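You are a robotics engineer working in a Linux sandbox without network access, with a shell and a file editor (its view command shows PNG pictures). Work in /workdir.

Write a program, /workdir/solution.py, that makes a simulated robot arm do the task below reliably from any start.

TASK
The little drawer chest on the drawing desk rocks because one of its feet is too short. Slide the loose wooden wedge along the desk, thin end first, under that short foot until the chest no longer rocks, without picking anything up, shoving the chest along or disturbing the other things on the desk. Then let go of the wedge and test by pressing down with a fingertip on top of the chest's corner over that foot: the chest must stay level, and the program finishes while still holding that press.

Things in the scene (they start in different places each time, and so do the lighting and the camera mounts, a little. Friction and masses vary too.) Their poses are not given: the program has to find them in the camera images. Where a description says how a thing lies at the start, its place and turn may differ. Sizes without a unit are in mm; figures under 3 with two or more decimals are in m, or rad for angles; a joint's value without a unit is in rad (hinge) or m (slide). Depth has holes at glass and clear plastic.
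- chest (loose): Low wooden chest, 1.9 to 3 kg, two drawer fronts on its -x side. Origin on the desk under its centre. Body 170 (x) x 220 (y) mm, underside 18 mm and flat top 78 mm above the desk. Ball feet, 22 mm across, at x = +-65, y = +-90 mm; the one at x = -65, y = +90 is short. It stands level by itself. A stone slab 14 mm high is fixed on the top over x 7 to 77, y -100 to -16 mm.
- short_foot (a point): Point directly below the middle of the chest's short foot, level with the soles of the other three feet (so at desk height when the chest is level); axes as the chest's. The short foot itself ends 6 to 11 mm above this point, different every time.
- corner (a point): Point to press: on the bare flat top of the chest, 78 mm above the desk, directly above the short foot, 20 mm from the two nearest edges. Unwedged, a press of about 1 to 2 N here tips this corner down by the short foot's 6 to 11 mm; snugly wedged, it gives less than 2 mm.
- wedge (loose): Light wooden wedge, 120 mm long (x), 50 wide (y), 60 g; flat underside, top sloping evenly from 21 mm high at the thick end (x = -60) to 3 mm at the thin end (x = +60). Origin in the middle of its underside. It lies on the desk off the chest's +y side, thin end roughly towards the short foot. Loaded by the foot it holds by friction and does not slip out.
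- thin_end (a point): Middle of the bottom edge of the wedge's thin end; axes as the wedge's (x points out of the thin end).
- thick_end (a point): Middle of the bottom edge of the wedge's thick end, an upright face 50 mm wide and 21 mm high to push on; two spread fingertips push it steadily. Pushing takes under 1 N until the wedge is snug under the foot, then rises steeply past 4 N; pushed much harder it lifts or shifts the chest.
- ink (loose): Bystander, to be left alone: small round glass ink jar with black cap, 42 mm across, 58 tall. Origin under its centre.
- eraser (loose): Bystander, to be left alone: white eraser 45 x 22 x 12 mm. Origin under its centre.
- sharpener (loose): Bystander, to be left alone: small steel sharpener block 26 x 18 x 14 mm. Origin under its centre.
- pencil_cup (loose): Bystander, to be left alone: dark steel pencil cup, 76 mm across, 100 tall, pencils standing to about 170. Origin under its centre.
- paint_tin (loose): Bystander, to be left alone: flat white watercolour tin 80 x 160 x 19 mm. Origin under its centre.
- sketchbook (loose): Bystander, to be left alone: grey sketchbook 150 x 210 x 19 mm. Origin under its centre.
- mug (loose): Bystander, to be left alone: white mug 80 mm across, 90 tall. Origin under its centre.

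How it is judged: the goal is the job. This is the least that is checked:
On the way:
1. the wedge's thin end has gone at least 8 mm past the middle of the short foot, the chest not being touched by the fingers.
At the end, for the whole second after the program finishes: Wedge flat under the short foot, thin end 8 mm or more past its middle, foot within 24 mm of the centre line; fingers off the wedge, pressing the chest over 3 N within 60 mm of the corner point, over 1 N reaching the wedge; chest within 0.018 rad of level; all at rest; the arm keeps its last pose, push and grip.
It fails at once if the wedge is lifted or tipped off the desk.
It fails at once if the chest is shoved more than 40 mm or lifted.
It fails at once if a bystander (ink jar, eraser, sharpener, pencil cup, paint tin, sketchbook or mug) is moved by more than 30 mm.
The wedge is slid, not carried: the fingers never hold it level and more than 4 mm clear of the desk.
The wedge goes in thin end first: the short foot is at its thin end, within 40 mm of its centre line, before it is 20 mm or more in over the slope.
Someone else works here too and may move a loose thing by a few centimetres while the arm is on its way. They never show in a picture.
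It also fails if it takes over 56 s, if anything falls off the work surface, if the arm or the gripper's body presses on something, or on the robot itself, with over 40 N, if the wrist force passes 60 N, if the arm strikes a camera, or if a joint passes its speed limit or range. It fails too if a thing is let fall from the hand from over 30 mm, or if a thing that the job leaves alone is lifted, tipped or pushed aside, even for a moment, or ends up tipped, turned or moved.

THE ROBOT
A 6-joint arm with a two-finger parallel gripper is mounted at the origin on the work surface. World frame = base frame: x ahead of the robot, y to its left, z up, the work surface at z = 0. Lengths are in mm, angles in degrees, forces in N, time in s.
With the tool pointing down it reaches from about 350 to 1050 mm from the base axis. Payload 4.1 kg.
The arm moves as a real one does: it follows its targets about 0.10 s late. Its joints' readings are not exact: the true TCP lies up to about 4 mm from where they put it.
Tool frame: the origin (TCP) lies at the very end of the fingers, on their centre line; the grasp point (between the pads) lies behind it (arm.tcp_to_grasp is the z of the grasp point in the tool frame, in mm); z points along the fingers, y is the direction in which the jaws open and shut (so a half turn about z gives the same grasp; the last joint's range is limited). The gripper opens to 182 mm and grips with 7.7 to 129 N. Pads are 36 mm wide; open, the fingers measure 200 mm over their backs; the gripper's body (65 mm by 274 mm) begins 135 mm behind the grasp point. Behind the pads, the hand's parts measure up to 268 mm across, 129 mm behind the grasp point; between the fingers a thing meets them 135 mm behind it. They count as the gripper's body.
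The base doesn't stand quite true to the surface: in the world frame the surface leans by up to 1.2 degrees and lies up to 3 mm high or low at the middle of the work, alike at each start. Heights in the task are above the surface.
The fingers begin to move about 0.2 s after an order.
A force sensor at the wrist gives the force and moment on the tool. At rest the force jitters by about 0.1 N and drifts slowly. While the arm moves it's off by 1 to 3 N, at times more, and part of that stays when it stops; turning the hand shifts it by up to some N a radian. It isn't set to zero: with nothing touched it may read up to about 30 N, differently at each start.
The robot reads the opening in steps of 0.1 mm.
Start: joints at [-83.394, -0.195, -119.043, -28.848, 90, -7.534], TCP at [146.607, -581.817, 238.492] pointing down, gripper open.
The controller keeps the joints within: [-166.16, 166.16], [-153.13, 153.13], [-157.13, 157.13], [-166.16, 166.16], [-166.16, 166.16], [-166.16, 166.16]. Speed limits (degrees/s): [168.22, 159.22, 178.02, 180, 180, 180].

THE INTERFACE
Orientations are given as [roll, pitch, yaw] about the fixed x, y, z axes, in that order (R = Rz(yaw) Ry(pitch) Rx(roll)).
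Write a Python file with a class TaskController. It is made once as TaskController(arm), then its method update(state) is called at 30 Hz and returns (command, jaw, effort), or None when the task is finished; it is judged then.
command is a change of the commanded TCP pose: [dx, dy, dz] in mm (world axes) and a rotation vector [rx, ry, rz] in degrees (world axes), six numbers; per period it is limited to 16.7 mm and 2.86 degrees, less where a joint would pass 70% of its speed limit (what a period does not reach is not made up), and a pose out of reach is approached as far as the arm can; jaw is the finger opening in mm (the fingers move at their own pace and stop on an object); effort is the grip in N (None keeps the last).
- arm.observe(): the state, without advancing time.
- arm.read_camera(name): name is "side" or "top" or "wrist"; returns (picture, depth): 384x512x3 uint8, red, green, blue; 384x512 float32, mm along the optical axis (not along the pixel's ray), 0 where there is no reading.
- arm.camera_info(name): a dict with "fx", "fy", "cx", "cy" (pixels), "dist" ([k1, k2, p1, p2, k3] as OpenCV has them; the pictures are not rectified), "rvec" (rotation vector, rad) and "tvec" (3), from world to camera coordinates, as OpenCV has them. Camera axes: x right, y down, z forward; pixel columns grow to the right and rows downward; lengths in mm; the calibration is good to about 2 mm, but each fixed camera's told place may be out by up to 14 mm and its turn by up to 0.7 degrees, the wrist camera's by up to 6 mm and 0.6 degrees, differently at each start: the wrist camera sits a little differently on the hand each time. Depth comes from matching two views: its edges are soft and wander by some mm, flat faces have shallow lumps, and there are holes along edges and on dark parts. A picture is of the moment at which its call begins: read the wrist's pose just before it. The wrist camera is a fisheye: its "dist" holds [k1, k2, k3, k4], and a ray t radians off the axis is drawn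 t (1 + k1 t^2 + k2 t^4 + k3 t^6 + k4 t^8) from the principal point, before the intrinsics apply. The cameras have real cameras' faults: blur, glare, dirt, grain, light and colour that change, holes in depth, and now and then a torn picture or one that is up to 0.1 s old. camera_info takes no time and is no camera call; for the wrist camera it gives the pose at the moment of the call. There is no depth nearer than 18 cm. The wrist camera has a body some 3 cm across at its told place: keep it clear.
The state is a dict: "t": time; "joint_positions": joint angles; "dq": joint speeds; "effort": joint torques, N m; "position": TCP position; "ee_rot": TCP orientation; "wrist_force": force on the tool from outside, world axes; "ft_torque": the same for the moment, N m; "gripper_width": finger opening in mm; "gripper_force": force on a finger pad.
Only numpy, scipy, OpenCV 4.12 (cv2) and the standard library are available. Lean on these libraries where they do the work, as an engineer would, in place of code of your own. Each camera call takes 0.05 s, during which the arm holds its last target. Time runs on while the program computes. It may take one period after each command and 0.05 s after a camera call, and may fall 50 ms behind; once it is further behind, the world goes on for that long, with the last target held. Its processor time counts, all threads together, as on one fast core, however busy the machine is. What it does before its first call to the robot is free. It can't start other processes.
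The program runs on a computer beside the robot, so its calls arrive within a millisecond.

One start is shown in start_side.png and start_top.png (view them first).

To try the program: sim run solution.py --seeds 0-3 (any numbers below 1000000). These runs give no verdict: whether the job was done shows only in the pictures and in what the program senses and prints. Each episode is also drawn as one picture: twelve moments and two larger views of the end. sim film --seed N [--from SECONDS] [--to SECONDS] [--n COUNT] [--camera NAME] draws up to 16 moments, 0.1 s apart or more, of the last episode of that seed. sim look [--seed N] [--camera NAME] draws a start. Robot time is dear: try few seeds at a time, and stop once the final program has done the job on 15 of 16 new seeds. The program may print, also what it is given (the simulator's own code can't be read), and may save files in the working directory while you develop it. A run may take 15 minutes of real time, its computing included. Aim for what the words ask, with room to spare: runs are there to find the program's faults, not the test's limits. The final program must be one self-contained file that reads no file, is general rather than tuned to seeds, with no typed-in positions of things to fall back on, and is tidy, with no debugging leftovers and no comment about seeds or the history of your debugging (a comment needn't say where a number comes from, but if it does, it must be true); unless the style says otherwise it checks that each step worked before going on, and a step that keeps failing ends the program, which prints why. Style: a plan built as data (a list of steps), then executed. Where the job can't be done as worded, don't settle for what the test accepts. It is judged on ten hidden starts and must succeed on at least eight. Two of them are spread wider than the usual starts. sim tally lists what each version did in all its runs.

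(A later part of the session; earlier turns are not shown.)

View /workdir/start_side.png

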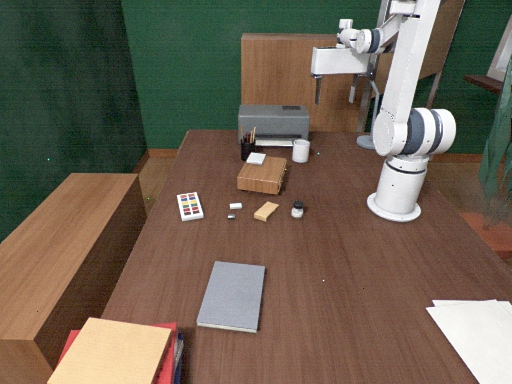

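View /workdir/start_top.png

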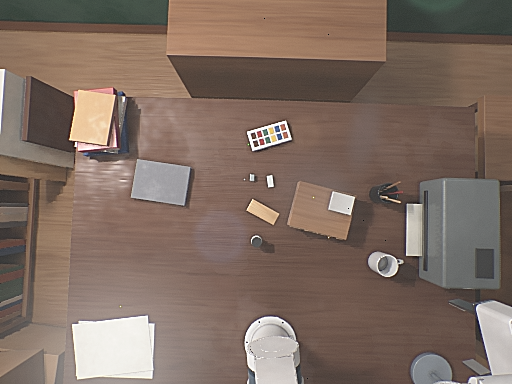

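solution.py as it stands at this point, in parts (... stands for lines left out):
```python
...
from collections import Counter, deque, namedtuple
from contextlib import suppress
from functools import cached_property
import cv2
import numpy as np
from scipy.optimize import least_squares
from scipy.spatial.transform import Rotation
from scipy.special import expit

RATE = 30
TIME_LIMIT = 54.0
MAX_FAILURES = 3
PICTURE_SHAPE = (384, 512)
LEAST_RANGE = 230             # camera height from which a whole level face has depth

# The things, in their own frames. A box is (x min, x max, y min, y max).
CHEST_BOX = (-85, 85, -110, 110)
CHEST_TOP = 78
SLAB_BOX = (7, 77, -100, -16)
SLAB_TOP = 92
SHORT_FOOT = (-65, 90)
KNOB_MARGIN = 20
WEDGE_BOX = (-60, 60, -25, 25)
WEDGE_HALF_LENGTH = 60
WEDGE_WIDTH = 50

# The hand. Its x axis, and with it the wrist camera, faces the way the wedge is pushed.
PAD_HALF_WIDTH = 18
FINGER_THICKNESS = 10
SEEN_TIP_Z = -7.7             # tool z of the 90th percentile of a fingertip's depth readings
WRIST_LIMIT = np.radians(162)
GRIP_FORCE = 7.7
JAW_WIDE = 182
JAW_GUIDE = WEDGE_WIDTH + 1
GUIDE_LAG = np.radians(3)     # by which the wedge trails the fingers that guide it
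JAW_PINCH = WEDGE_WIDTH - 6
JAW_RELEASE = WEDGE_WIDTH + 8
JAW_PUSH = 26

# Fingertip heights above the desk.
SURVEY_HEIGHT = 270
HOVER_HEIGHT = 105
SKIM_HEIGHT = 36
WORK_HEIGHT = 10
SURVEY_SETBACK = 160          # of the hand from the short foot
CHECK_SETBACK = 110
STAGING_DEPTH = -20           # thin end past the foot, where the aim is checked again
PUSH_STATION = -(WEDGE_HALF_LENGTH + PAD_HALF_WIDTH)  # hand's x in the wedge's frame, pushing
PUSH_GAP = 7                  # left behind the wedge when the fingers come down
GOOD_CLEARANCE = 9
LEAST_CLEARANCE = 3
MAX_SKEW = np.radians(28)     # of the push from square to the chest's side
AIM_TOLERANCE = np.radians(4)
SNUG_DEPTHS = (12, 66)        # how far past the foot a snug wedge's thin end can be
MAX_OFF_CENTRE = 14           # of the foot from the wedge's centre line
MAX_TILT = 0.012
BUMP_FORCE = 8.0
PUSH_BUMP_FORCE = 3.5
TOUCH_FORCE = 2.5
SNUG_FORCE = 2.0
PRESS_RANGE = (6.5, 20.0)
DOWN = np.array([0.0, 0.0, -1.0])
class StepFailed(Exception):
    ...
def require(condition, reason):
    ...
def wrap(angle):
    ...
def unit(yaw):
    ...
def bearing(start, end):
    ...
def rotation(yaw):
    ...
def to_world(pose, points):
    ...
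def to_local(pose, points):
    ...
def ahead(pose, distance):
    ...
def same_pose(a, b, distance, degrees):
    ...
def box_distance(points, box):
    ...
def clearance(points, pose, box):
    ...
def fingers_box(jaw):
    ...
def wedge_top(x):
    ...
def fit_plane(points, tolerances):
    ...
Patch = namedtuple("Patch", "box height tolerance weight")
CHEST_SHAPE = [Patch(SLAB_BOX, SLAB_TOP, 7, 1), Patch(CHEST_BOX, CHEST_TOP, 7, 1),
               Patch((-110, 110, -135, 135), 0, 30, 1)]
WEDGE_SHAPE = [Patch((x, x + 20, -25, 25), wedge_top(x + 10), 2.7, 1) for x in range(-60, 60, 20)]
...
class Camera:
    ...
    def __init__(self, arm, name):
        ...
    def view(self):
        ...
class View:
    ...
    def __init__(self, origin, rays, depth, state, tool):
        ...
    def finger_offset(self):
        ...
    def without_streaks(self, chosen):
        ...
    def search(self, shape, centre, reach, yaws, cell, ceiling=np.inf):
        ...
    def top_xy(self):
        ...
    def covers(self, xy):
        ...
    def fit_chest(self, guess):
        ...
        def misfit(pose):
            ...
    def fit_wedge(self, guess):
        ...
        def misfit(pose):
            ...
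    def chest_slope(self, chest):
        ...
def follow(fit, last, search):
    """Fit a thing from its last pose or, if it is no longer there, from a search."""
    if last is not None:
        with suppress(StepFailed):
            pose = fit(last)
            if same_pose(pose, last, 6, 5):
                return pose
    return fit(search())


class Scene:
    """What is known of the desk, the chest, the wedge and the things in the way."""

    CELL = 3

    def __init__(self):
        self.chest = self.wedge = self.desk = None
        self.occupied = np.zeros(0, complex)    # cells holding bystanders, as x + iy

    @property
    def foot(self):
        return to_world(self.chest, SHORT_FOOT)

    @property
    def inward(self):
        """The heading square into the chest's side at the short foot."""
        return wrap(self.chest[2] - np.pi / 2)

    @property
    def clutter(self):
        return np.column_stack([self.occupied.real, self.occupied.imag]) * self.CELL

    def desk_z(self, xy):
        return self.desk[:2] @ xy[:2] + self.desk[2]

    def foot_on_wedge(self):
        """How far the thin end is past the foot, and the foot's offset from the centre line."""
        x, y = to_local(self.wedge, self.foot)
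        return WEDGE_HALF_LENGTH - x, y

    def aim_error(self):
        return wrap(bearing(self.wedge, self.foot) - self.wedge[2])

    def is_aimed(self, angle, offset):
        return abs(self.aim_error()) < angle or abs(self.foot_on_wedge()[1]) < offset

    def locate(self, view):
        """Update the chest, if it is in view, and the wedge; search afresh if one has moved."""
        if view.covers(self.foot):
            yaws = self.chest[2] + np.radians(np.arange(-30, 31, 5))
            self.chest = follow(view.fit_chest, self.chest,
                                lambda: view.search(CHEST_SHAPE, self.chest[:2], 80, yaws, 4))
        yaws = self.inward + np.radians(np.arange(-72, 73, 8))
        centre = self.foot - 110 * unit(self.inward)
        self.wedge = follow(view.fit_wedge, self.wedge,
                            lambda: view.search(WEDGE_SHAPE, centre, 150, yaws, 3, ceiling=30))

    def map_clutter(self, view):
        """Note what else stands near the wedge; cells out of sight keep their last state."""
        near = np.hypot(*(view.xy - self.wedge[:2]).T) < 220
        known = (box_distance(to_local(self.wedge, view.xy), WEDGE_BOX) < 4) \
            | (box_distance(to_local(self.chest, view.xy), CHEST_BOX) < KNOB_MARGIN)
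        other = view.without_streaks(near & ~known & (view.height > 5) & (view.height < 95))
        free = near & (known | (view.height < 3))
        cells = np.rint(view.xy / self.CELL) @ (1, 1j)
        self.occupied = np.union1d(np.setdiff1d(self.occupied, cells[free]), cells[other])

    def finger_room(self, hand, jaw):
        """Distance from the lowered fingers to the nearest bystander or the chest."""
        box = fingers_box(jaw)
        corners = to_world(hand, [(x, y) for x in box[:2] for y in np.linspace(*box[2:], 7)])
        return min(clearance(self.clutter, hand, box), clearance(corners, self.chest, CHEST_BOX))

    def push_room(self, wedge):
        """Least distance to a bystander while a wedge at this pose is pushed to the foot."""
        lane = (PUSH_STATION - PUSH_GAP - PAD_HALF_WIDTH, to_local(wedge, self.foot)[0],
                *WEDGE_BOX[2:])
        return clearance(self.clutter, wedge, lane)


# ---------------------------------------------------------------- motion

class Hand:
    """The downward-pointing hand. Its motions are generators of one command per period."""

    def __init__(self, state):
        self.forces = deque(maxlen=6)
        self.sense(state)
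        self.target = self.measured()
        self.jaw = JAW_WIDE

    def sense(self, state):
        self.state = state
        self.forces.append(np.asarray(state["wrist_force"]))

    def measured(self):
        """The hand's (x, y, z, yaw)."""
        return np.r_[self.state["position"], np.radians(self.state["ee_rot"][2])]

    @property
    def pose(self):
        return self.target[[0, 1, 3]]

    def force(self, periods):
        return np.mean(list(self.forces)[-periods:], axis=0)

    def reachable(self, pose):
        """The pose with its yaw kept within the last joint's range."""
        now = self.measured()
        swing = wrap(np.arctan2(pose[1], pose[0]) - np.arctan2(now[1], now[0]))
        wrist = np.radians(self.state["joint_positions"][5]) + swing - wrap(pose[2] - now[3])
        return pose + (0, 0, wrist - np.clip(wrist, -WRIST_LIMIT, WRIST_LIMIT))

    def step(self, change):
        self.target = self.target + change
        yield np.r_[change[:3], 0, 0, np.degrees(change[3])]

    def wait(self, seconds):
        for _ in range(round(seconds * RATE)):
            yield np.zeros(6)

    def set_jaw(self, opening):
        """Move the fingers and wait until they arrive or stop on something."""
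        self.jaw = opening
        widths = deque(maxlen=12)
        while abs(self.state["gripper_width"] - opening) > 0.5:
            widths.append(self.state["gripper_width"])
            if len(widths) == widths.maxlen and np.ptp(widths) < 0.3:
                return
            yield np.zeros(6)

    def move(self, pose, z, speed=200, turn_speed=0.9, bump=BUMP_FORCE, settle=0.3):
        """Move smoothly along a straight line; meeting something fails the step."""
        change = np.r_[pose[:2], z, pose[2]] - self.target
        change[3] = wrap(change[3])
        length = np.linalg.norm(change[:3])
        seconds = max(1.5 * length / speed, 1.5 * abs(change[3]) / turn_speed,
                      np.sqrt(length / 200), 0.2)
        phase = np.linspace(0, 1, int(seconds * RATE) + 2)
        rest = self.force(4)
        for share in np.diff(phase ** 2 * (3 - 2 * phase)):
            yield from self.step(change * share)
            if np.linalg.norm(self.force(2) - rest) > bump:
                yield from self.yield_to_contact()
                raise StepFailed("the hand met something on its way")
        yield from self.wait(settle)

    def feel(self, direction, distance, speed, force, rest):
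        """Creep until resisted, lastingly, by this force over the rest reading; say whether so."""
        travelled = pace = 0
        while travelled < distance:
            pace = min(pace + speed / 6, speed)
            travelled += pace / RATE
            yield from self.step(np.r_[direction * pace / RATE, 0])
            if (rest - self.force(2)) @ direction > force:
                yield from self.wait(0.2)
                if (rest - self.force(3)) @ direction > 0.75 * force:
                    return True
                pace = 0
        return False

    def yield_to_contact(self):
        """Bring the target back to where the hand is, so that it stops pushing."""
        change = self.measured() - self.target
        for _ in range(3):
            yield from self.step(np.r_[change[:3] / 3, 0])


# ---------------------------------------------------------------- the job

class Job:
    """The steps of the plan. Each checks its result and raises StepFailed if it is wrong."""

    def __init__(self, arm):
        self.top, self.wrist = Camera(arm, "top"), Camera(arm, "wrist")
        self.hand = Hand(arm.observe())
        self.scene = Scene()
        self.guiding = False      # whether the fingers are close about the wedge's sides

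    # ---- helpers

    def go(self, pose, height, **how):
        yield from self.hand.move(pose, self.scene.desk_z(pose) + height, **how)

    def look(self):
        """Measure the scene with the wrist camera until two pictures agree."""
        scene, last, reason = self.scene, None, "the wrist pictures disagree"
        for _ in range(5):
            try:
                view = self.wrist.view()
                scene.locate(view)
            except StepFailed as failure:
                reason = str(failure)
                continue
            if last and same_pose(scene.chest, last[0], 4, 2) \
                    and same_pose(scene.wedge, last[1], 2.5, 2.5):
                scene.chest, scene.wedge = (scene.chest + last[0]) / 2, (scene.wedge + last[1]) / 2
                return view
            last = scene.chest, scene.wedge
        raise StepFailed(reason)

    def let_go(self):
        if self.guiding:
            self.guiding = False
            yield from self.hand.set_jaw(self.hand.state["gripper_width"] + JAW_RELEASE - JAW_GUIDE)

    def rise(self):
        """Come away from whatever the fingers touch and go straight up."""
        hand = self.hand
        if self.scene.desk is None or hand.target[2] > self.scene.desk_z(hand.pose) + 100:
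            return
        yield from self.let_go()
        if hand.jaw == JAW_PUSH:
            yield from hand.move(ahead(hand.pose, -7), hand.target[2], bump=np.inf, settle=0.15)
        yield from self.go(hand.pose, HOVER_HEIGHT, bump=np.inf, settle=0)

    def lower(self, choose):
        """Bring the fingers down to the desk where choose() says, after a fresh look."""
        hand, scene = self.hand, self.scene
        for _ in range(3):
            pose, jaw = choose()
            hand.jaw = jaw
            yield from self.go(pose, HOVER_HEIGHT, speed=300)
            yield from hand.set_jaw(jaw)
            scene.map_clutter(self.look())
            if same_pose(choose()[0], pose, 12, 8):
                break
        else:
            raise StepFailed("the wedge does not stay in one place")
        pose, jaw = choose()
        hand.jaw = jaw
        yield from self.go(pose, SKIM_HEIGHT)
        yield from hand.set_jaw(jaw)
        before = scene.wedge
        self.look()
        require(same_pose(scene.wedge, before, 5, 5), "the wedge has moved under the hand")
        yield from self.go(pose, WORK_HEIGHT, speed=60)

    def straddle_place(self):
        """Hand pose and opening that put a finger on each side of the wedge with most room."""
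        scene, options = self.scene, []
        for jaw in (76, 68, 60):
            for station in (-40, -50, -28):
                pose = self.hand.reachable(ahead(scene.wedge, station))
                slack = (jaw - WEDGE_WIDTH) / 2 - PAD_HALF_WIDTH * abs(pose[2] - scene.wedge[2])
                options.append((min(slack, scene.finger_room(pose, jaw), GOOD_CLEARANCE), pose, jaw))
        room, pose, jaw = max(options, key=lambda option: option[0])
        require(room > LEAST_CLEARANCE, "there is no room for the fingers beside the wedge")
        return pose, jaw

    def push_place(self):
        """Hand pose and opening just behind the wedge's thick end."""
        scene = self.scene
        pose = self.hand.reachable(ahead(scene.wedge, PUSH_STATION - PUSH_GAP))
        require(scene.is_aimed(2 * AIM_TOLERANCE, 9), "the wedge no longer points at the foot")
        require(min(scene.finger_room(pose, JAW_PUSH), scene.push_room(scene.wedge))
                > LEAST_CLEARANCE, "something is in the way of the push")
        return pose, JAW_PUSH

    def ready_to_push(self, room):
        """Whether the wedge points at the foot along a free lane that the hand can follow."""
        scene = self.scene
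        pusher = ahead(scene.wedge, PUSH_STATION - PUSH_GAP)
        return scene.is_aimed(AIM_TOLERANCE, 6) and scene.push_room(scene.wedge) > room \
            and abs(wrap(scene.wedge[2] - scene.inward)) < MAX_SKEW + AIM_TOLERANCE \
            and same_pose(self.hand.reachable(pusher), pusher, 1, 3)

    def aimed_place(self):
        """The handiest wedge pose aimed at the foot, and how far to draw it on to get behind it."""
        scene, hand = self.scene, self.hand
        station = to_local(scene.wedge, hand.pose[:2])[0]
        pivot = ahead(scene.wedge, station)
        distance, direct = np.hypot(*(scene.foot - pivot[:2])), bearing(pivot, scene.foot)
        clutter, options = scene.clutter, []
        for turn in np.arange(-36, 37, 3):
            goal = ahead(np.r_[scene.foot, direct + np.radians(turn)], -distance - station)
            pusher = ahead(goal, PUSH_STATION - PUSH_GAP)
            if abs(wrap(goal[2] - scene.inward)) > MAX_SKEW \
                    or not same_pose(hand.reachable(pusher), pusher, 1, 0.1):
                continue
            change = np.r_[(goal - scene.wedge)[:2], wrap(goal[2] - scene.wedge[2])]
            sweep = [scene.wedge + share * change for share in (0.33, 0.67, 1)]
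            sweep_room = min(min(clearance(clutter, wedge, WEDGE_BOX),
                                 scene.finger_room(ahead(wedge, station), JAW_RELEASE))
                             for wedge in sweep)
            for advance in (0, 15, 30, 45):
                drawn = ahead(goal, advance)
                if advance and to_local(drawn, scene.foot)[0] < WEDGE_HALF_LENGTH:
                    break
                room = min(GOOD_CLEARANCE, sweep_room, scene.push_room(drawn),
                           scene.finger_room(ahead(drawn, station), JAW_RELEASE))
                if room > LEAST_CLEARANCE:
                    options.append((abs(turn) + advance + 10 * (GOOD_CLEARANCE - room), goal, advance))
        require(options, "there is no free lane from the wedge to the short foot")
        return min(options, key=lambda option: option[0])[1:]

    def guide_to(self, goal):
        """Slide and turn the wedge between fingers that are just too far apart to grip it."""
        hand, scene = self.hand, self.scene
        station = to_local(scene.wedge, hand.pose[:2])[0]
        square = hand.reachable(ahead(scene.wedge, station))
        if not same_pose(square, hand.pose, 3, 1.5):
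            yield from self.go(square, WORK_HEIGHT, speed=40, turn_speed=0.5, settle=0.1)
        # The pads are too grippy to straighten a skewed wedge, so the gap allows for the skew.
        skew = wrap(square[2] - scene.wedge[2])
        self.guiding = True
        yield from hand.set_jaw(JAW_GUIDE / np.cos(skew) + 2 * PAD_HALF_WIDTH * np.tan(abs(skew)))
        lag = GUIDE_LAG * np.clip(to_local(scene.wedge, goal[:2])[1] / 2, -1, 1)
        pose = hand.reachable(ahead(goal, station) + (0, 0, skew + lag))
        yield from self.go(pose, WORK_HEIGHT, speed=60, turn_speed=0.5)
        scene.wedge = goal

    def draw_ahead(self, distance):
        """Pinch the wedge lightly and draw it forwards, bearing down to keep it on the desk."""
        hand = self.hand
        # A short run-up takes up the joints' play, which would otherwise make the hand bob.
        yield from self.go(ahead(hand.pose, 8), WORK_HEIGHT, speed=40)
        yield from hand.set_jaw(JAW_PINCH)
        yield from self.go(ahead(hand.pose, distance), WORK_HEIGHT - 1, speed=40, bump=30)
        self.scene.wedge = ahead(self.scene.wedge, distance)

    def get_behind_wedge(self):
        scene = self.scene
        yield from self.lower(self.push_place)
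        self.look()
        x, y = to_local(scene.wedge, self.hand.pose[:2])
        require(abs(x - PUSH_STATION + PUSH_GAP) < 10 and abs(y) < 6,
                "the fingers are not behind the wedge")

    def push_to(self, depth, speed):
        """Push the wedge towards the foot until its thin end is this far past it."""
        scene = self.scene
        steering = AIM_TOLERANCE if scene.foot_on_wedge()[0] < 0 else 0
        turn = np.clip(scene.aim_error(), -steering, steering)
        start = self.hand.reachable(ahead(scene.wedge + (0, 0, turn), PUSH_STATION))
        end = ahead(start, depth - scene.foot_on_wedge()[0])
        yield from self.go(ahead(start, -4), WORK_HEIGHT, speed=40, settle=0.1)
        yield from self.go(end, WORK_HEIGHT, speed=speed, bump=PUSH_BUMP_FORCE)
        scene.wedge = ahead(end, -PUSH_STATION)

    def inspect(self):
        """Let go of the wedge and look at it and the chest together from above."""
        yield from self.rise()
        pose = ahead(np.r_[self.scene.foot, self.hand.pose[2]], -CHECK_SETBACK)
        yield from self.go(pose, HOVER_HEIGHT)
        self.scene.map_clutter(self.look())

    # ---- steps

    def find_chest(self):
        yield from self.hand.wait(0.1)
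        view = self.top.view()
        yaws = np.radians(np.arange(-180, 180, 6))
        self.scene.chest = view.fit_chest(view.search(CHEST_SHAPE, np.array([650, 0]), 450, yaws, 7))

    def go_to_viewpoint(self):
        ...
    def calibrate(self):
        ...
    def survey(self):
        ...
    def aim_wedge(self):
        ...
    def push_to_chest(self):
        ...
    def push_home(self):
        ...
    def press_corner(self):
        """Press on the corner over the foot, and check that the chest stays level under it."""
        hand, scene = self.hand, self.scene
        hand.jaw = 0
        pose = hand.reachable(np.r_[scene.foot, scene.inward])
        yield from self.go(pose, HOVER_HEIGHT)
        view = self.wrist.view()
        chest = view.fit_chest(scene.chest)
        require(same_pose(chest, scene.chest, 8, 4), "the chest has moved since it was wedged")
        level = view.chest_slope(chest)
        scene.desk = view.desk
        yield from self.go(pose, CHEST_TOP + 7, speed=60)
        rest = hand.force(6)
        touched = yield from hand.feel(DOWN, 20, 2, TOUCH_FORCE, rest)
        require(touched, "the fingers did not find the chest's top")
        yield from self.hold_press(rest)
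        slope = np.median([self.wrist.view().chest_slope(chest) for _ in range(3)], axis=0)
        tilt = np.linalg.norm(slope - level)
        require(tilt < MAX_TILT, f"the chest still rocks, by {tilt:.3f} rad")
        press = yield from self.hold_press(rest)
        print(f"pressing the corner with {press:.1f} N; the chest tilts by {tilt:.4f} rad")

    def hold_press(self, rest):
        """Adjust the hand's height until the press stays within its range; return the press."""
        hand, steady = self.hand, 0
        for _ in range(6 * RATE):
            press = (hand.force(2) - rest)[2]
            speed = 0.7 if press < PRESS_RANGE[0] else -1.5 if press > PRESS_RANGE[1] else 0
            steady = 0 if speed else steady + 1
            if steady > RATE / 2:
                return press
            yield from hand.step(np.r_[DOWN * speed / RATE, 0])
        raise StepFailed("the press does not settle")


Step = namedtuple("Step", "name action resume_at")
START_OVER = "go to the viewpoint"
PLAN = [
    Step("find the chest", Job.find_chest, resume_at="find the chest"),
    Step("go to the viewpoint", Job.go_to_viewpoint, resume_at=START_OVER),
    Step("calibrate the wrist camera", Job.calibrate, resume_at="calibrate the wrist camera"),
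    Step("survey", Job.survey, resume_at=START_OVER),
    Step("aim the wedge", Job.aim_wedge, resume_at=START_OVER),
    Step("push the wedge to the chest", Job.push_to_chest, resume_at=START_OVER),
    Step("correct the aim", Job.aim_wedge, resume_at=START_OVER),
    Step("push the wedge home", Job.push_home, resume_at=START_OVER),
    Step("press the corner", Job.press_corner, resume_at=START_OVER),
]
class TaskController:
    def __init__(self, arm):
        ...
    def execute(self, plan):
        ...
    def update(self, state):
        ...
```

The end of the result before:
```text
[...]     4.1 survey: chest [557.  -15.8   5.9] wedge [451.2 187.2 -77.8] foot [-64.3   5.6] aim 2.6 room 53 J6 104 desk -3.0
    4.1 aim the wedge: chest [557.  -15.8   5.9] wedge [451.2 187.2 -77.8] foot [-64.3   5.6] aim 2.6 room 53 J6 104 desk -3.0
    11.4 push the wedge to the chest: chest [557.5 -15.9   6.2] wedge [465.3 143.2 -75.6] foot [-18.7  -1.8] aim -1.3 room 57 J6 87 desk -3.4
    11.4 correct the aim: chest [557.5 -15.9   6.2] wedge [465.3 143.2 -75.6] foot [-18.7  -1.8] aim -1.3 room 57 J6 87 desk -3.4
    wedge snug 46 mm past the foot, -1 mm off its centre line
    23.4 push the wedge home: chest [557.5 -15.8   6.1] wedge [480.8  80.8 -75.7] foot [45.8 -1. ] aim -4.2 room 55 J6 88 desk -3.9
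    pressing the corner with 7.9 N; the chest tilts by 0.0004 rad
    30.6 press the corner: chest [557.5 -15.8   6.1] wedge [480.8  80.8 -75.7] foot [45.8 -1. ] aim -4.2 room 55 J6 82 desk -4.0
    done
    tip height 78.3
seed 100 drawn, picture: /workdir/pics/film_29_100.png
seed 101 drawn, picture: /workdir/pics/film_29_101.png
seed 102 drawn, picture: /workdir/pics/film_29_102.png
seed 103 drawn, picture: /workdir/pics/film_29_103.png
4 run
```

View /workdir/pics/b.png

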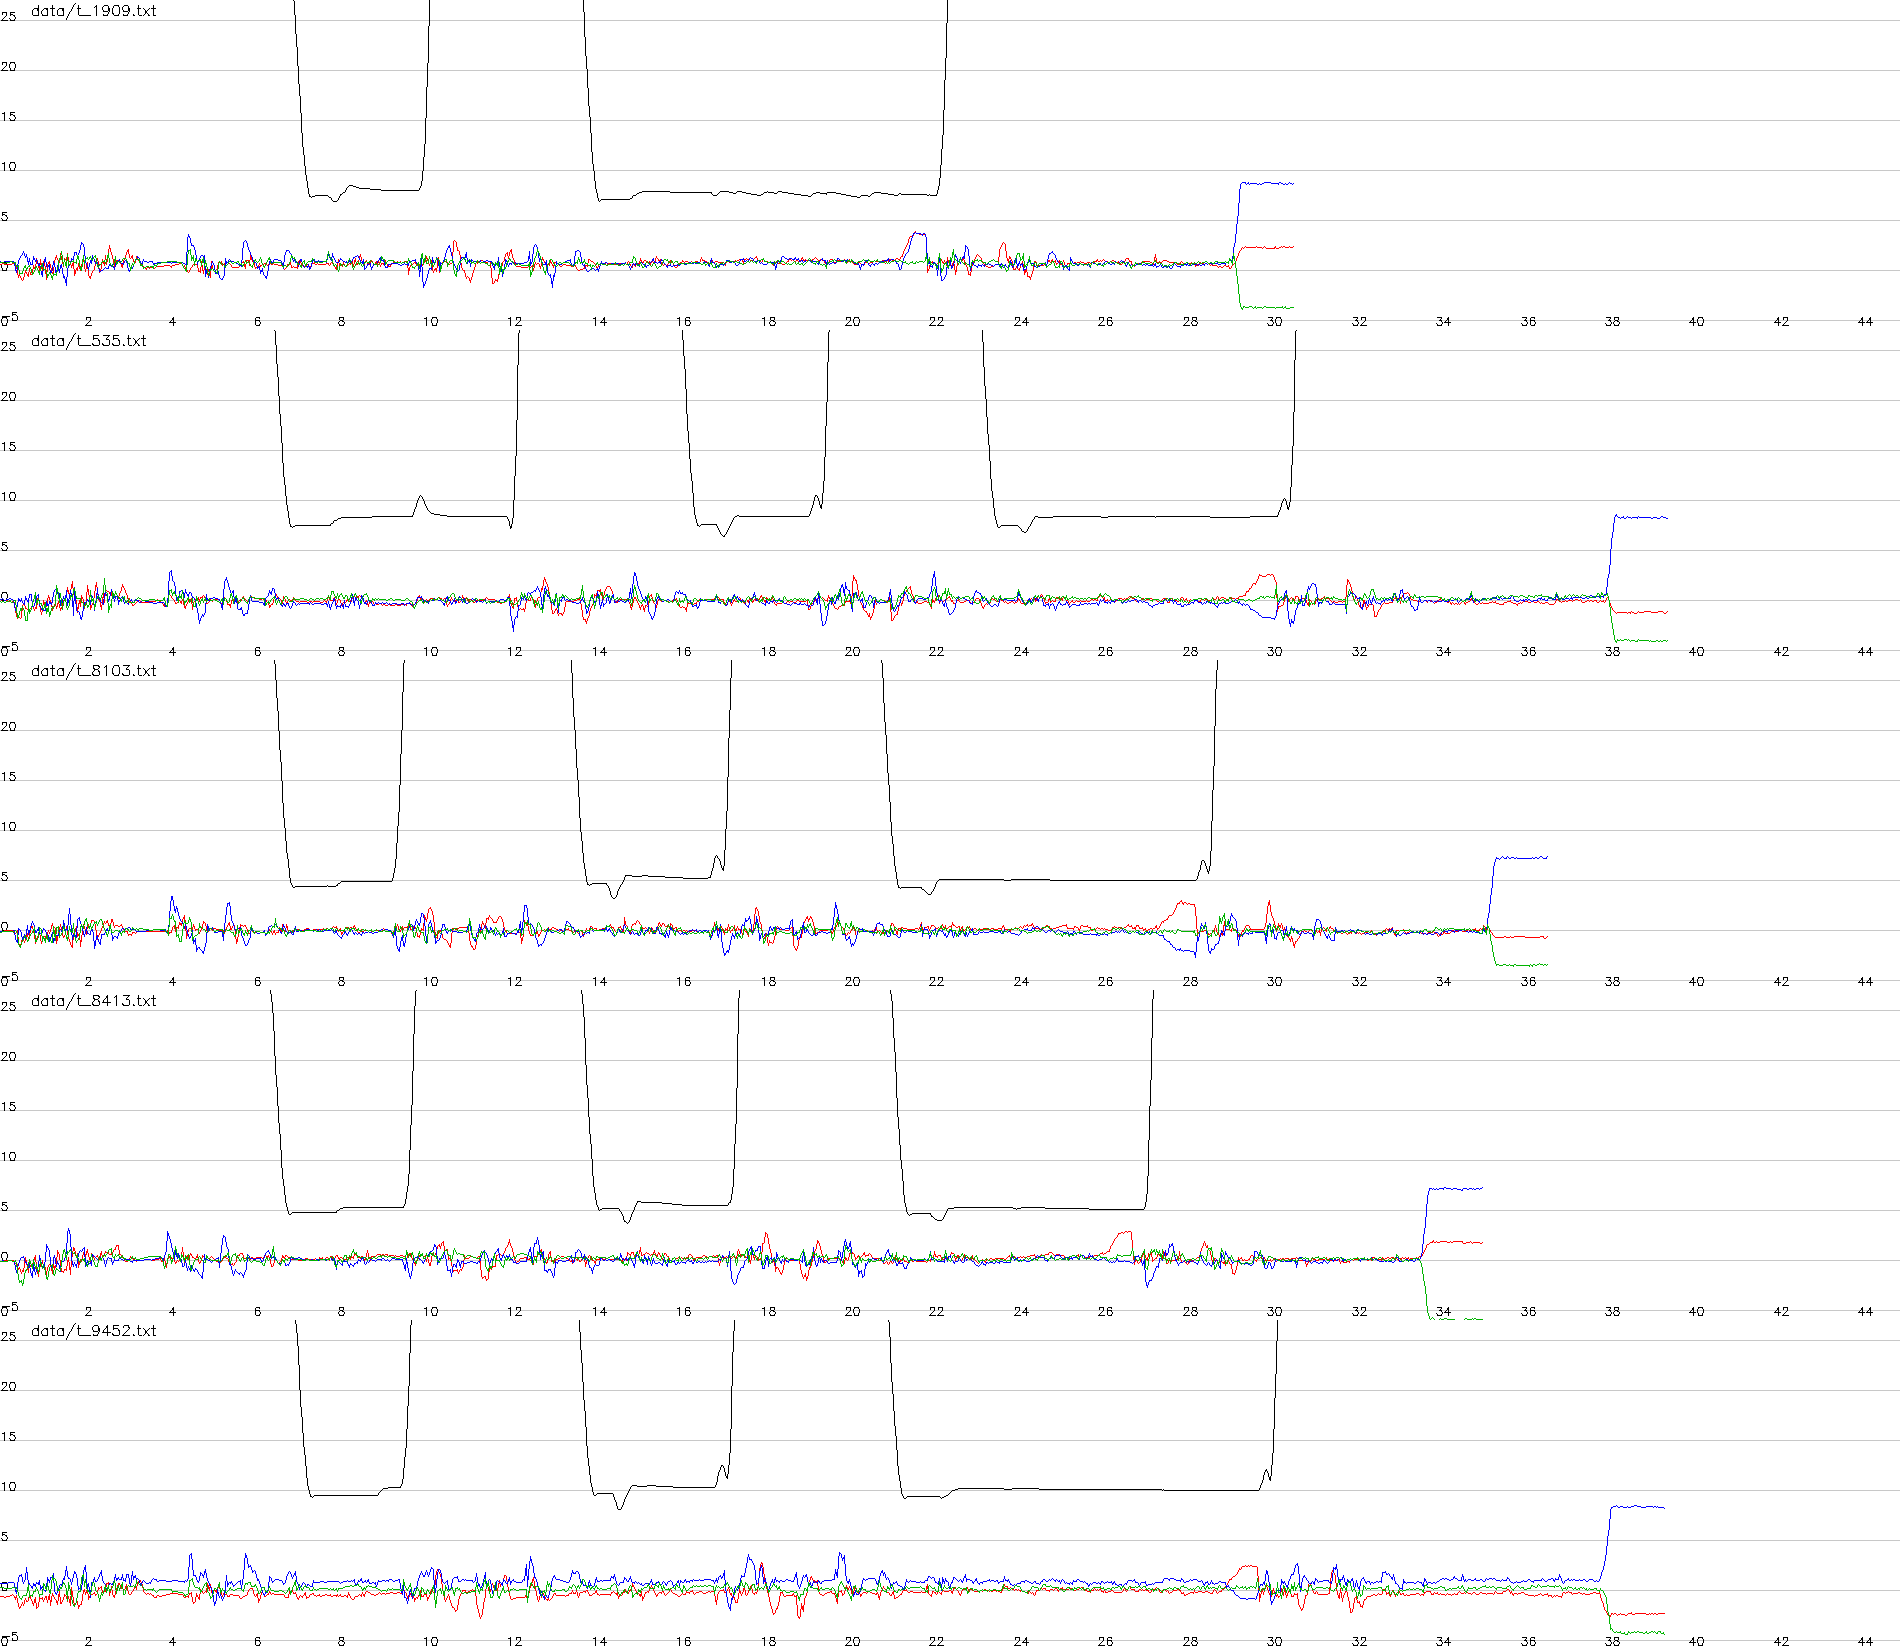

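```bash
cd /workdir; python3 - <<'E'
s=open('solution.py').read()
def R(a,b):
    global s
    assert s.count(a)==1,a
    s=s.replace(a,b)
R("GUIDE_LAG = np.radians(3)","GUIDE_LAG = np.radians(2)")
R("TIME_LIMIT = 54.0","TIME_LIMIT = 54.5")
R('''        view = self.wrist.view()
        chest = view.fit_chest(scene.chest)
        require(same_pose(chest, scene.chest, 8, 4), "the chest has moved since it was wedged")
        level = view.chest_slope(chest)
        scene.desk = view.desk
''','''        scene.desk, level = self.measure_levels()
''')
R('''        slope = np.median([self.wrist.view().chest_slope(chest) for _ in range(3)], axis=0)
        tilt = np.linalg.norm(slope - level)
''','''        tilt = np.linalg.norm(self.measure_levels()[1] - level)
''')
i=s.index('    def hold_press');j=s.index('Step = namedtuple');hp=s[i:j].rstrip()+'\n\n'
s=s[:i].rstrip()+'\n\n\n'+s[j:]
R('''    # ---- steps
''','''    def measure_levels(self):
        """The desk's plane and the slope of the chest's top, each the median of three pictures."""
        views = [self.wrist.view() for _ in range(3)]
        return (np.median([view.desk for view in views], axis=0),
                np.median([view.chest_slope(self.scene.chest) for view in views], axis=0))

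'''+hp+'''    # ---- steps
''')
R('''        self.scene.chest = view.fit_chest(view.search(CHEST_SHAPE, np.array([650, 0]), 450, yaws, 7))''',
'''        nearest, farthest = ARM_REACH
        middle = np.array([(nearest + farthest) / 2, 0])
        guess = view.search(CHEST_SHAPE, middle, (farthest - nearest) / 2 + 100, yaws, 7)
        self.scene.chest = view.fit_chest(guess)''')
R("WRIST_LIMIT = ","ARM_REACH = (350, 1050)\nWRIST_LIMIT = ")
open('solution.py','w').write(s)
E
cat solution.py | sed -n '1,80p;330,900p'; awk 'length>100' solution.py
```

```text
"""Slide a wedge under the short foot of a rocking chest, then test it with a press.

The top camera finds the chest; everything finer is measured in the wrist camera's depth.
The wedge is aimed between the loosely spaced fingers, pushed home from behind by feel, and
the chest's tilt is measured while the corner is pressed. PLAN, near the end, lists the steps.

Units are mm, N, s and rad. A pose on the desk is an array (x, y, yaw).
"""
from collections import Counter, deque, namedtuple
from contextlib import suppress
from functools import cached_property

import cv2
import numpy as np
from scipy.optimize import least_squares
from scipy.spatial.transform import Rotation
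from scipy.special import expit

RATE = 30
TIME_LIMIT = 54.5
MAX_FAILURES = 3
PICTURE_SHAPE = (384, 512)
LEAST_RANGE = 230             # camera height from which a whole level face has depth

# The things, in their own frames. A box is (x min, x max, y min, y max).
CHEST_BOX = (-85, 85, -110, 110)
CHEST_TOP = 78
SLAB_BOX = (7, 77, -100, -16)
SLAB_TOP = 92
SHORT_FOOT = (-65, 90)
KNOB_MARGIN = 20
WEDGE_BOX = (-60, 60, -25, 25)
WEDGE_HALF_LENGTH = 60
WEDGE_WIDTH = 50

# The hand. Its x axis, and with it the wrist camera, faces the way the wedge is pushed.
PAD_HALF_WIDTH = 18
FINGER_THICKNESS = 10
SEEN_TIP_Z = -7.7             # tool z of the 90th percentile of a fingertip's depth readings
ARM_REACH = (350, 1050)
WRIST_LIMIT = np.radians(162)
GRIP_FORCE = 7.7
JAW_WIDE = 182
JAW_GUIDE = WEDGE_WIDTH + 1
GUIDE_LAG = np.radians(2)     # by which the wedge trails the fingers that guide it
JAW_PINCH = WEDGE_WIDTH - 6
JAW_RELEASE = WEDGE_WIDTH + 8
JAW_PUSH = 26

# Fingertip heights above the desk.
SURVEY_HEIGHT = 270
HOVER_HEIGHT = 105
SKIM_HEIGHT = 36
WORK_HEIGHT = 10

SURVEY_SETBACK = 160          # of the hand from the short foot
CHECK_SETBACK = 110
STAGING_DEPTH = -20           # thin end past the foot, where the aim is checked again
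PUSH_STATION = -(WEDGE_HALF_LENGTH + PAD_HALF_WIDTH)  # hand's x in the wedge's frame, pushing
PUSH_GAP = 7                  # left behind the wedge when the fingers come down
GOOD_CLEARANCE = 9
LEAST_CLEARANCE = 3
MAX_SKEW = np.radians(28)     # of the push from square to the chest's side
AIM_TOLERANCE = np.radians(4)
SNUG_DEPTHS = (12, 66)        # how far past the foot a snug wedge's thin end can be
MAX_OFF_CENTRE = 14           # of the foot from the wedge's centre line
MAX_TILT = 0.012

BUMP_FORCE = 8.0
PUSH_BUMP_FORCE = 3.5
TOUCH_FORCE = 2.5
SNUG_FORCE = 2.0
PRESS_RANGE = (6.5, 20.0)
DOWN = np.array([0.0, 0.0, -1.0])


class StepFailed(Exception):
    """A step's check did not pass; the message says why."""


        self.occupied = np.zeros(0, complex)    # cells holding bystanders, as x + iy

    @property
    def foot(self):
        return to_world(self.chest, SHORT_FOOT)

    @property
    def inward(self):
        """The heading square into the chest's side at the short foot."""
        return wrap(self.chest[2] - np.pi / 2)

    @property
    def clutter(self):
        return np.column_stack([self.occupied.real, self.occupied.imag]) * self.CELL

    def desk_z(self, xy):
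        return self.desk[:2] @ xy[:2] + self.desk[2]

    def foot_on_wedge(self):
        """How far the thin end is past the foot, and the foot's offset from the centre line."""
        x, y = to_local(self.wedge, self.foot)
        return WEDGE_HALF_LENGTH - x, y

    def aim_error(self):
        return wrap(bearing(self.wedge, self.foot) - self.wedge[2])

    def is_aimed(self, angle, offset):
        return abs(self.aim_error()) < angle or abs(self.foot_on_wedge()[1]) < offset

    def locate(self, view):
        """Update the chest, if it is in view, and the wedge; search afresh if one has moved."""
        if view.covers(self.foot):
            yaws = self.chest[2] + np.radians(np.arange(-30, 31, 5))
            self.chest = follow(view.fit_chest, self.chest,
                                lambda: view.search(CHEST_SHAPE, self.chest[:2], 80, yaws, 4))
        yaws = self.inward + np.radians(np.arange(-72, 73, 8))
        centre = self.foot - 110 * unit(self.inward)
        self.wedge = follow(view.fit_wedge, self.wedge,
                            lambda: view.search(WEDGE_SHAPE, centre, 150, yaws, 3, ceiling=30))

    def map_clutter(self, view):
        """Note what else stands near the wedge; cells out of sight keep their last state."""
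        near = np.hypot(*(view.xy - self.wedge[:2]).T) < 220
        known = (box_distance(to_local(self.wedge, view.xy), WEDGE_BOX) < 4) \
            | (box_distance(to_local(self.chest, view.xy), CHEST_BOX) < KNOB_MARGIN)
        other = view.without_streaks(near & ~known & (view.height > 5) & (view.height < 95))
        free = near & (known | (view.height < 3))
        cells = np.rint(view.xy / self.CELL) @ (1, 1j)
        self.occupied = np.union1d(np.setdiff1d(self.occupied, cells[free]), cells[other])

    def finger_room(self, hand, jaw):
        """Distance from the lowered fingers to the nearest bystander or the chest."""
        box = fingers_box(jaw)
        corners = to_world(hand, [(x, y) for x in box[:2] for y in np.linspace(*box[2:], 7)])
        return min(clearance(self.clutter, hand, box), clearance(corners, self.chest, CHEST_BOX))

    def push_room(self, wedge):
        """Least distance to a bystander while a wedge at this pose is pushed to the foot."""
        lane = (PUSH_STATION - PUSH_GAP - PAD_HALF_WIDTH, to_local(wedge, self.foot)[0],
                *WEDGE_BOX[2:])
        return clearance(self.clutter, wedge, lane)


# ---------------------------------------------------------------- motion

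class Hand:
    """The downward-pointing hand. Its motions are generators of one command per period."""

    def __init__(self, state):
        self.forces = deque(maxlen=6)
        self.sense(state)
        self.target = self.measured()
        self.jaw = JAW_WIDE

    def sense(self, state):
        self.state = state
        self.forces.append(np.asarray(state["wrist_force"]))

    def measured(self):
        """The hand's (x, y, z, yaw)."""
        return np.r_[self.state["position"], np.radians(self.state["ee_rot"][2])]

    @property
    def pose(self):
        return self.target[[0, 1, 3]]

    def force(self, periods):
        return np.mean(list(self.forces)[-periods:], axis=0)

    def reachable(self, pose):
        """The pose with its yaw kept within the last joint's range."""
        now = self.measured()
        swing = wrap(np.arctan2(pose[1], pose[0]) - np.arctan2(now[1], now[0]))
        wrist = np.radians(self.state["joint_positions"][5]) + swing - wrap(pose[2] - now[3])
        return pose + (0, 0, wrist - np.clip(wrist, -WRIST_LIMIT, WRIST_LIMIT))

    def step(self, change):
        self.target = self.target + change
        yield np.r_[change[:3], 0, 0, np.degrees(change[3])]

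    def wait(self, seconds):
        for _ in range(round(seconds * RATE)):
            yield np.zeros(6)

    def set_jaw(self, opening):
        """Move the fingers and wait until they arrive or stop on something."""
        self.jaw = opening
        widths = deque(maxlen=12)
        while abs(self.state["gripper_width"] - opening) > 0.5:
            widths.append(self.state["gripper_width"])
            if len(widths) == widths.maxlen and np.ptp(widths) < 0.3:
                return
            yield np.zeros(6)

    def move(self, pose, z, speed=200, turn_speed=0.9, bump=BUMP_FORCE, settle=0.3):
        """Move smoothly along a straight line; meeting something fails the step."""
        change = np.r_[pose[:2], z, pose[2]] - self.target
        change[3] = wrap(change[3])
        length = np.linalg.norm(change[:3])
        seconds = max(1.5 * length / speed, 1.5 * abs(change[3]) / turn_speed,
                      np.sqrt(length / 200), 0.2)
        phase = np.linspace(0, 1, int(seconds * RATE) + 2)
        rest = self.force(4)
        for share in np.diff(phase ** 2 * (3 - 2 * phase)):
            yield from self.step(change * share)
            if np.linalg.norm(self.force(2) - rest) > bump:
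                yield from self.yield_to_contact()
                raise StepFailed("the hand met something on its way")
        yield from self.wait(settle)

    def feel(self, direction, distance, speed, force, rest):
        """Creep until resisted, lastingly, by this force over the rest reading; say whether so."""
        travelled = pace = 0
        while travelled < distance:
            pace = min(pace + speed / 6, speed)
            travelled += pace / RATE
            yield from self.step(np.r_[direction * pace / RATE, 0])
            if (rest - self.force(2)) @ direction > force:
                yield from self.wait(0.2)
                if (rest - self.force(3)) @ direction > 0.75 * force:
                    return True
                pace = 0
        return False

    def yield_to_contact(self):
        """Bring the target back to where the hand is, so that it stops pushing."""
        change = self.measured() - self.target
        for _ in range(3):
            yield from self.step(np.r_[change[:3] / 3, 0])


# ---------------------------------------------------------------- the job

class Job:
    """The steps of the plan. Each checks its result and raises StepFailed if it is wrong."""

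    def __init__(self, arm):
        self.top, self.wrist = Camera(arm, "top"), Camera(arm, "wrist")
        self.hand = Hand(arm.observe())
        self.scene = Scene()
        self.guiding = False      # whether the fingers are close about the wedge's sides

    # ---- helpers

    def go(self, pose, height, **how):
        yield from self.hand.move(pose, self.scene.desk_z(pose) + height, **how)

    def look(self):
        """Measure the scene with the wrist camera until two pictures agree."""
        scene, last, reason = self.scene, None, "the wrist pictures disagree"
        for _ in range(5):
            try:
                view = self.wrist.view()
                scene.locate(view)
            except StepFailed as failure:
                reason = str(failure)
                continue
            if last and same_pose(scene.chest, last[0], 4, 2) \
                    and same_pose(scene.wedge, last[1], 2.5, 2.5):
                scene.chest, scene.wedge = (scene.chest + last[0]) / 2, (scene.wedge + last[1]) / 2
                return view
            last = scene.chest, scene.wedge
        raise StepFailed(reason)

    def let_go(self):
        if self.guiding:
            self.guiding = False
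            yield from self.hand.set_jaw(self.hand.state["gripper_width"] + JAW_RELEASE - JAW_GUIDE)

    def rise(self):
        """Come away from whatever the fingers touch and go straight up."""
        hand = self.hand
        if self.scene.desk is None or hand.target[2] > self.scene.desk_z(hand.pose) + 100:
            return
        yield from self.let_go()
        if hand.jaw == JAW_PUSH:
            yield from hand.move(ahead(hand.pose, -7), hand.target[2], bump=np.inf, settle=0.15)
        yield from self.go(hand.pose, HOVER_HEIGHT, bump=np.inf, settle=0)

    def lower(self, choose):
        """Bring the fingers down to the desk where choose() says, after a fresh look."""
        hand, scene = self.hand, self.scene
        for _ in range(3):
            pose, jaw = choose()
            hand.jaw = jaw
            yield from self.go(pose, HOVER_HEIGHT, speed=300)
            yield from hand.set_jaw(jaw)
            scene.map_clutter(self.look())
            if same_pose(choose()[0], pose, 12, 8):
                break
        else:
            raise StepFailed("the wedge does not stay in one place")
        pose, jaw = choose()
        hand.jaw = jaw
        yield from self.go(pose, SKIM_HEIGHT)
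        yield from hand.set_jaw(jaw)
        before = scene.wedge
        self.look()
        require(same_pose(scene.wedge, before, 5, 5), "the wedge has moved under the hand")
        yield from self.go(pose, WORK_HEIGHT, speed=60)

    def straddle_place(self):
        """Hand pose and opening that put a finger on each side of the wedge with most room."""
        scene, options = self.scene, []
        for jaw in (76, 68, 60):
            for station in (-40, -50, -28):
                pose = self.hand.reachable(ahead(scene.wedge, station))
                slack = (jaw - WEDGE_WIDTH) / 2 - PAD_HALF_WIDTH * abs(pose[2] - scene.wedge[2])
                options.append((min(slack, scene.finger_room(pose, jaw), GOOD_CLEARANCE), pose, jaw))
        room, pose, jaw = max(options, key=lambda option: option[0])
        require(room > LEAST_CLEARANCE, "there is no room for the fingers beside the wedge")
        return pose, jaw

    def push_place(self):
        """Hand pose and opening just behind the wedge's thick end."""
        scene = self.scene
        pose = self.hand.reachable(ahead(scene.wedge, PUSH_STATION - PUSH_GAP))
        require(scene.is_aimed(2 * AIM_TOLERANCE, 9), "the wedge no longer points at the foot")
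        require(min(scene.finger_room(pose, JAW_PUSH), scene.push_room(scene.wedge))
                > LEAST_CLEARANCE, "something is in the way of the push")
        return pose, JAW_PUSH

    def ready_to_push(self, room):
        """Whether the wedge points at the foot along a free lane that the hand can follow."""
        scene = self.scene
        pusher = ahead(scene.wedge, PUSH_STATION - PUSH_GAP)
        return scene.is_aimed(AIM_TOLERANCE, 6) and scene.push_room(scene.wedge) > room \
            and abs(wrap(scene.wedge[2] - scene.inward)) < MAX_SKEW + AIM_TOLERANCE \
            and same_pose(self.hand.reachable(pusher), pusher, 1, 3)

    def aimed_place(self):
        """The handiest wedge pose aimed at the foot, and how far to draw it on to get behind it."""
        scene, hand = self.scene, self.hand
        station = to_local(scene.wedge, hand.pose[:2])[0]
        pivot = ahead(scene.wedge, station)
        distance, direct = np.hypot(*(scene.foot - pivot[:2])), bearing(pivot, scene.foot)
        clutter, options = scene.clutter, []
        for turn in np.arange(-36, 37, 3):
            goal = ahead(np.r_[scene.foot, direct + np.radians(turn)], -distance - station)
            pusher = ahead(goal, PUSH_STATION - PUSH_GAP)
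            if abs(wrap(goal[2] - scene.inward)) > MAX_SKEW \
                    or not same_pose(hand.reachable(pusher), pusher, 1, 0.1):
                continue
            change = np.r_[(goal - scene.wedge)[:2], wrap(goal[2] - scene.wedge[2])]
            sweep = [scene.wedge + share * change for share in (0.33, 0.67, 1)]
            sweep_room = min(min(clearance(clutter, wedge, WEDGE_BOX),
                                 scene.finger_room(ahead(wedge, station), JAW_RELEASE))
                             for wedge in sweep)
            for advance in (0, 15, 30, 45):
                drawn = ahead(goal, advance)
                if advance and to_local(drawn, scene.foot)[0] < WEDGE_HALF_LENGTH:
                    break
                room = min(GOOD_CLEARANCE, sweep_room, scene.push_room(drawn),
                           scene.finger_room(ahead(drawn, station), JAW_RELEASE))
                if room > LEAST_CLEARANCE:
                    options.append((abs(turn) + advance + 10 * (GOOD_CLEARANCE - room), goal, advance))
        require(options, "there is no free lane from the wedge to the short foot")
        return min(options, key=lambda option: option[0])[1:]

    def guide_to(self, goal):
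        """Slide and turn the wedge between fingers that are just too far apart to grip it."""
        hand, scene = self.hand, self.scene
        station = to_local(scene.wedge, hand.pose[:2])[0]
        square = hand.reachable(ahead(scene.wedge, station))
        if not same_pose(square, hand.pose, 3, 1.5):
            yield from self.go(square, WORK_HEIGHT, speed=40, turn_speed=0.5, settle=0.1)
        # The pads are too grippy to straighten a skewed wedge, so the gap allows for the skew.
        skew = wrap(square[2] - scene.wedge[2])
        self.guiding = True
        yield from hand.set_jaw(JAW_GUIDE / np.cos(skew) + 2 * PAD_HALF_WIDTH * np.tan(abs(skew)))
        lag = GUIDE_LAG * np.clip(to_local(scene.wedge, goal[:2])[1] / 2, -1, 1)
        pose = hand.reachable(ahead(goal, station) + (0, 0, skew + lag))
        yield from self.go(pose, WORK_HEIGHT, speed=60, turn_speed=0.5)
        scene.wedge = goal

    def draw_ahead(self, distance):
        """Pinch the wedge lightly and draw it forwards, bearing down to keep it on the desk."""
        hand = self.hand
        # A short run-up takes up the joints' play, which would otherwise make the hand bob.
        yield from self.go(ahead(hand.pose, 8), WORK_HEIGHT, speed=40)
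        yield from hand.set_jaw(JAW_PINCH)
        yield from self.go(ahead(hand.pose, distance), WORK_HEIGHT - 1, speed=40, bump=30)
        self.scene.wedge = ahead(self.scene.wedge, distance)

    def get_behind_wedge(self):
        scene = self.scene
        yield from self.lower(self.push_place)
        self.look()
        x, y = to_local(scene.wedge, self.hand.pose[:2])
        require(abs(x - PUSH_STATION + PUSH_GAP) < 10 and abs(y) < 6,
                "the fingers are not behind the wedge")

    def push_to(self, depth, speed):
        """Push the wedge towards the foot until its thin end is this far past it."""
        scene = self.scene
        steering = AIM_TOLERANCE if scene.foot_on_wedge()[0] < 0 else 0
        turn = np.clip(scene.aim_error(), -steering, steering)
        start = self.hand.reachable(ahead(scene.wedge + (0, 0, turn), PUSH_STATION))
        end = ahead(start, depth - scene.foot_on_wedge()[0])
        yield from self.go(ahead(start, -4), WORK_HEIGHT, speed=40, settle=0.1)
        yield from self.go(end, WORK_HEIGHT, speed=speed, bump=PUSH_BUMP_FORCE)
        scene.wedge = ahead(end, -PUSH_STATION)

    def inspect(self):
        """Let go of the wedge and look at it and the chest together from above."""
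        yield from self.rise()
        pose = ahead(np.r_[self.scene.foot, self.hand.pose[2]], -CHECK_SETBACK)
        yield from self.go(pose, HOVER_HEIGHT)
        self.scene.map_clutter(self.look())

    def measure_levels(self):
        """The desk's plane and the slope of the chest's top, each the median of three pictures."""
        views = [self.wrist.view() for _ in range(3)]
        return (np.median([view.desk for view in views], axis=0),
                np.median([view.chest_slope(self.scene.chest) for view in views], axis=0))

    def hold_press(self, rest):
        """Adjust the hand's height until the press stays within its range; return the press."""
        hand, steady = self.hand, 0
        for _ in range(6 * RATE):
            press = (hand.force(2) - rest)[2]
            speed = 0.7 if press < PRESS_RANGE[0] else -1.5 if press > PRESS_RANGE[1] else 0
            steady = 0 if speed else steady + 1
            if steady > RATE / 2:
                return press
            yield from hand.step(np.r_[DOWN * speed / RATE, 0])
        raise StepFailed("the press does not settle")

    # ---- steps

    def find_chest(self):
        yield from self.hand.wait(0.1)
        view = self.top.view()
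        yaws = np.radians(np.arange(-180, 180, 6))
        nearest, farthest = ARM_REACH
        middle = np.array([(nearest + farthest) / 2, 0])
        guess = view.search(CHEST_SHAPE, middle, (farthest - nearest) / 2 + 100, yaws, 7)
        self.scene.chest = view.fit_chest(guess)

    def go_to_viewpoint(self):
        hand, scene = self.hand, self.scene
        yield from self.rise()
        hand.jaw = JAW_WIDE
        pose = hand.reachable(ahead(np.r_[scene.foot, scene.inward], -SURVEY_SETBACK))
        yield from hand.move(pose, SURVEY_HEIGHT, speed=450, bump=2 * BUMP_FORCE, settle=0.4)
        yield from hand.set_jaw(JAW_WIDE)
        error = np.linalg.norm((hand.measured() - hand.target)[:3])
        if error > 3:
            hand.target = hand.measured()    # the controller dropped part of the move
        require(error < 30, "the arm did not reach the viewpoint")

    def calibrate(self):
        """Correct the wrist camera's told place by where it sees the fingers."""
        yield from self.hand.wait(0.1)
        offset = np.median([self.wrist.view().finger_offset() for _ in range(5)], axis=0)
        require(np.linalg.norm(offset) < 14, "the fingers are not where the camera should see them")
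        self.wrist.correction -= offset

    def survey(self):
        yield from self.hand.wait(0.1)
        view = self.look()
        self.scene.map_clutter(view)
        self.scene.desk = view.desk

    def aim_wedge(self):
        """Steer the wedge, loose between the fingers, until it points at the short foot."""
        hand, scene = self.hand, self.scene
        if self.ready_to_push(GOOD_CLEARANCE):
            return
        yield from self.lower(self.straddle_place)
        self.look()
        require(abs(to_local(scene.wedge, hand.pose[:2])[1]) < (hand.jaw - WEDGE_WIDTH) / 2 + 2,
                "the wedge is not between the fingers")
        for _ in range(3):
            goal, advance = self.aimed_place()
            yield from self.guide_to(goal)
            if advance:
                yield from self.draw_ahead(advance)
            yield from self.let_go()
            self.look()
            if self.ready_to_push(LEAST_CLEARANCE + 1):
                yield from self.inspect()
                return
        raise StepFailed("the wedge does not come to point at the short foot")

    def push_to_chest(self):
        """Push the wedge until its thin end is about under the chest's edge."""
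        scene = self.scene
        if scene.foot_on_wedge()[0] > STAGING_DEPTH - 15:
            return
        yield from self.get_behind_wedge()
        yield from self.push_to(STAGING_DEPTH, speed=60)
        yield from self.inspect()
        require(scene.foot_on_wedge()[0] > STAGING_DEPTH - 15, "the wedge did not reach the chest")

    def push_home(self):
        """Push the wedge on, slowly, until the foot resists; then see how it sits."""
        hand, scene = self.hand, self.scene
        yield from self.get_behind_wedge()
        untouched = hand.force(6)
        yield from self.push_to(max(SNUG_DEPTHS[0] - 6, scene.foot_on_wedge()[0] - 5), speed=35)
        forward = np.r_[unit(hand.pose[2]), scene.desk[:2] @ unit(hand.pose[2])]
        # The sensor's zero shifts with motion: take the reading that makes the push stop sooner.
        rest = max(untouched, hand.force(6), key=lambda force: force @ forward)
        distance = SNUG_DEPTHS[1] - scene.foot_on_wedge()[0]
        snug = yield from hand.feel(forward, distance, 8, SNUG_FORCE, rest)
        scene.wedge = ahead(hand.pose, -PUSH_STATION)
        require(snug, "the foot never resisted the wedge")
        yield from self.inspect()
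        depth, offset = scene.foot_on_wedge()
        print(f"wedge snug {depth:.0f} mm past the foot, {offset:.0f} mm off its centre line")
        require(depth > SNUG_DEPTHS[0], "the wedge stuck before it was under the foot")
        require(abs(offset) < MAX_OFF_CENTRE, f"the foot is {offset:.0f} mm off the wedge's line")

    def press_corner(self):
        """Press on the corner over the foot, and check that the chest stays level under it."""
        hand, scene = self.hand, self.scene
        hand.jaw = 0
        pose = hand.reachable(np.r_[scene.foot, scene.inward])
        yield from self.go(pose, HOVER_HEIGHT)
        scene.desk, level = self.measure_levels()
        yield from self.go(pose, CHEST_TOP + 7, speed=60)
        rest = hand.force(6)
        touched = yield from hand.feel(DOWN, 20, 2, TOUCH_FORCE, rest)
        require(touched, "the fingers did not find the chest's top")
        yield from self.hold_press(rest)
        tilt = np.linalg.norm(self.measure_levels()[1] - level)
        require(tilt < MAX_TILT, f"the chest still rocks, by {tilt:.3f} rad")
        press = yield from self.hold_press(rest)
        print(f"pressing the corner with {press:.1f} N; the chest tilts by {tilt:.4f} rad")


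Step = namedtuple("Step", "name action resume_at")
START_OVER = "go to the viewpoint"
PLAN = [
    Step("find the chest", Job.find_chest, resume_at="find the chest"),
    Step("go to the viewpoint", Job.go_to_viewpoint, resume_at=START_OVER),
    Step("calibrate the wrist camera", Job.calibrate, resume_at="calibrate the wrist camera"),
    Step("survey", Job.survey, resume_at=START_OVER),
    Step("aim the wedge", Job.aim_wedge, resume_at=START_OVER),
    Step("push the wedge to the chest", Job.push_to_chest, resume_at=START_OVER),
    Step("correct the aim", Job.aim_wedge, resume_at=START_OVER),
    Step("push the wedge home", Job.push_home, resume_at=START_OVER),
    Step("press the corner", Job.press_corner, resume_at=START_OVER),
]


class TaskController:
    def __init__(self, arm):
        self.job = Job(arm)
        self.commands = self.execute(PLAN)

    def execute(self, plan):
        names = [step.name for step in plan]
        failures, index = Counter(), 0
        while index < len(plan):
            step = plan[index]
            try:
                yield from step.action(self.job)
                index += 1
            except StepFailed as failure:
                failures[step.name] += 1
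                print(f"'{step.name}' failed at {self.job.hand.state['t']:.1f} s: {failure}")
                if failures[step.name] == MAX_FAILURES:
                    print(f"giving up: '{step.name}' keeps failing")
                    return
                index = names.index(step.resume_at)
        print("done")

    def update(self, state):
        if state["t"] > TIME_LIMIT:
            print("giving up: out of time")
            return None
        self.job.hand.sense(state)
        command = next(self.commands, None)
        return None if command is None else (command, self.job.hand.jaw, GRIP_FORCE)
        return self.origin[2] - CHEST_TOP > LEAST_RANGE and np.hypot(*(self.top_xy - xy).T).min() < 2
                options.append((min(slack, scene.finger_room(pose, jaw), GOOD_CLEARANCE), pose, jaw))
                    options.append((abs(turn) + advance + 10 * (GOOD_CLEARANCE - room), goal, advance))
```

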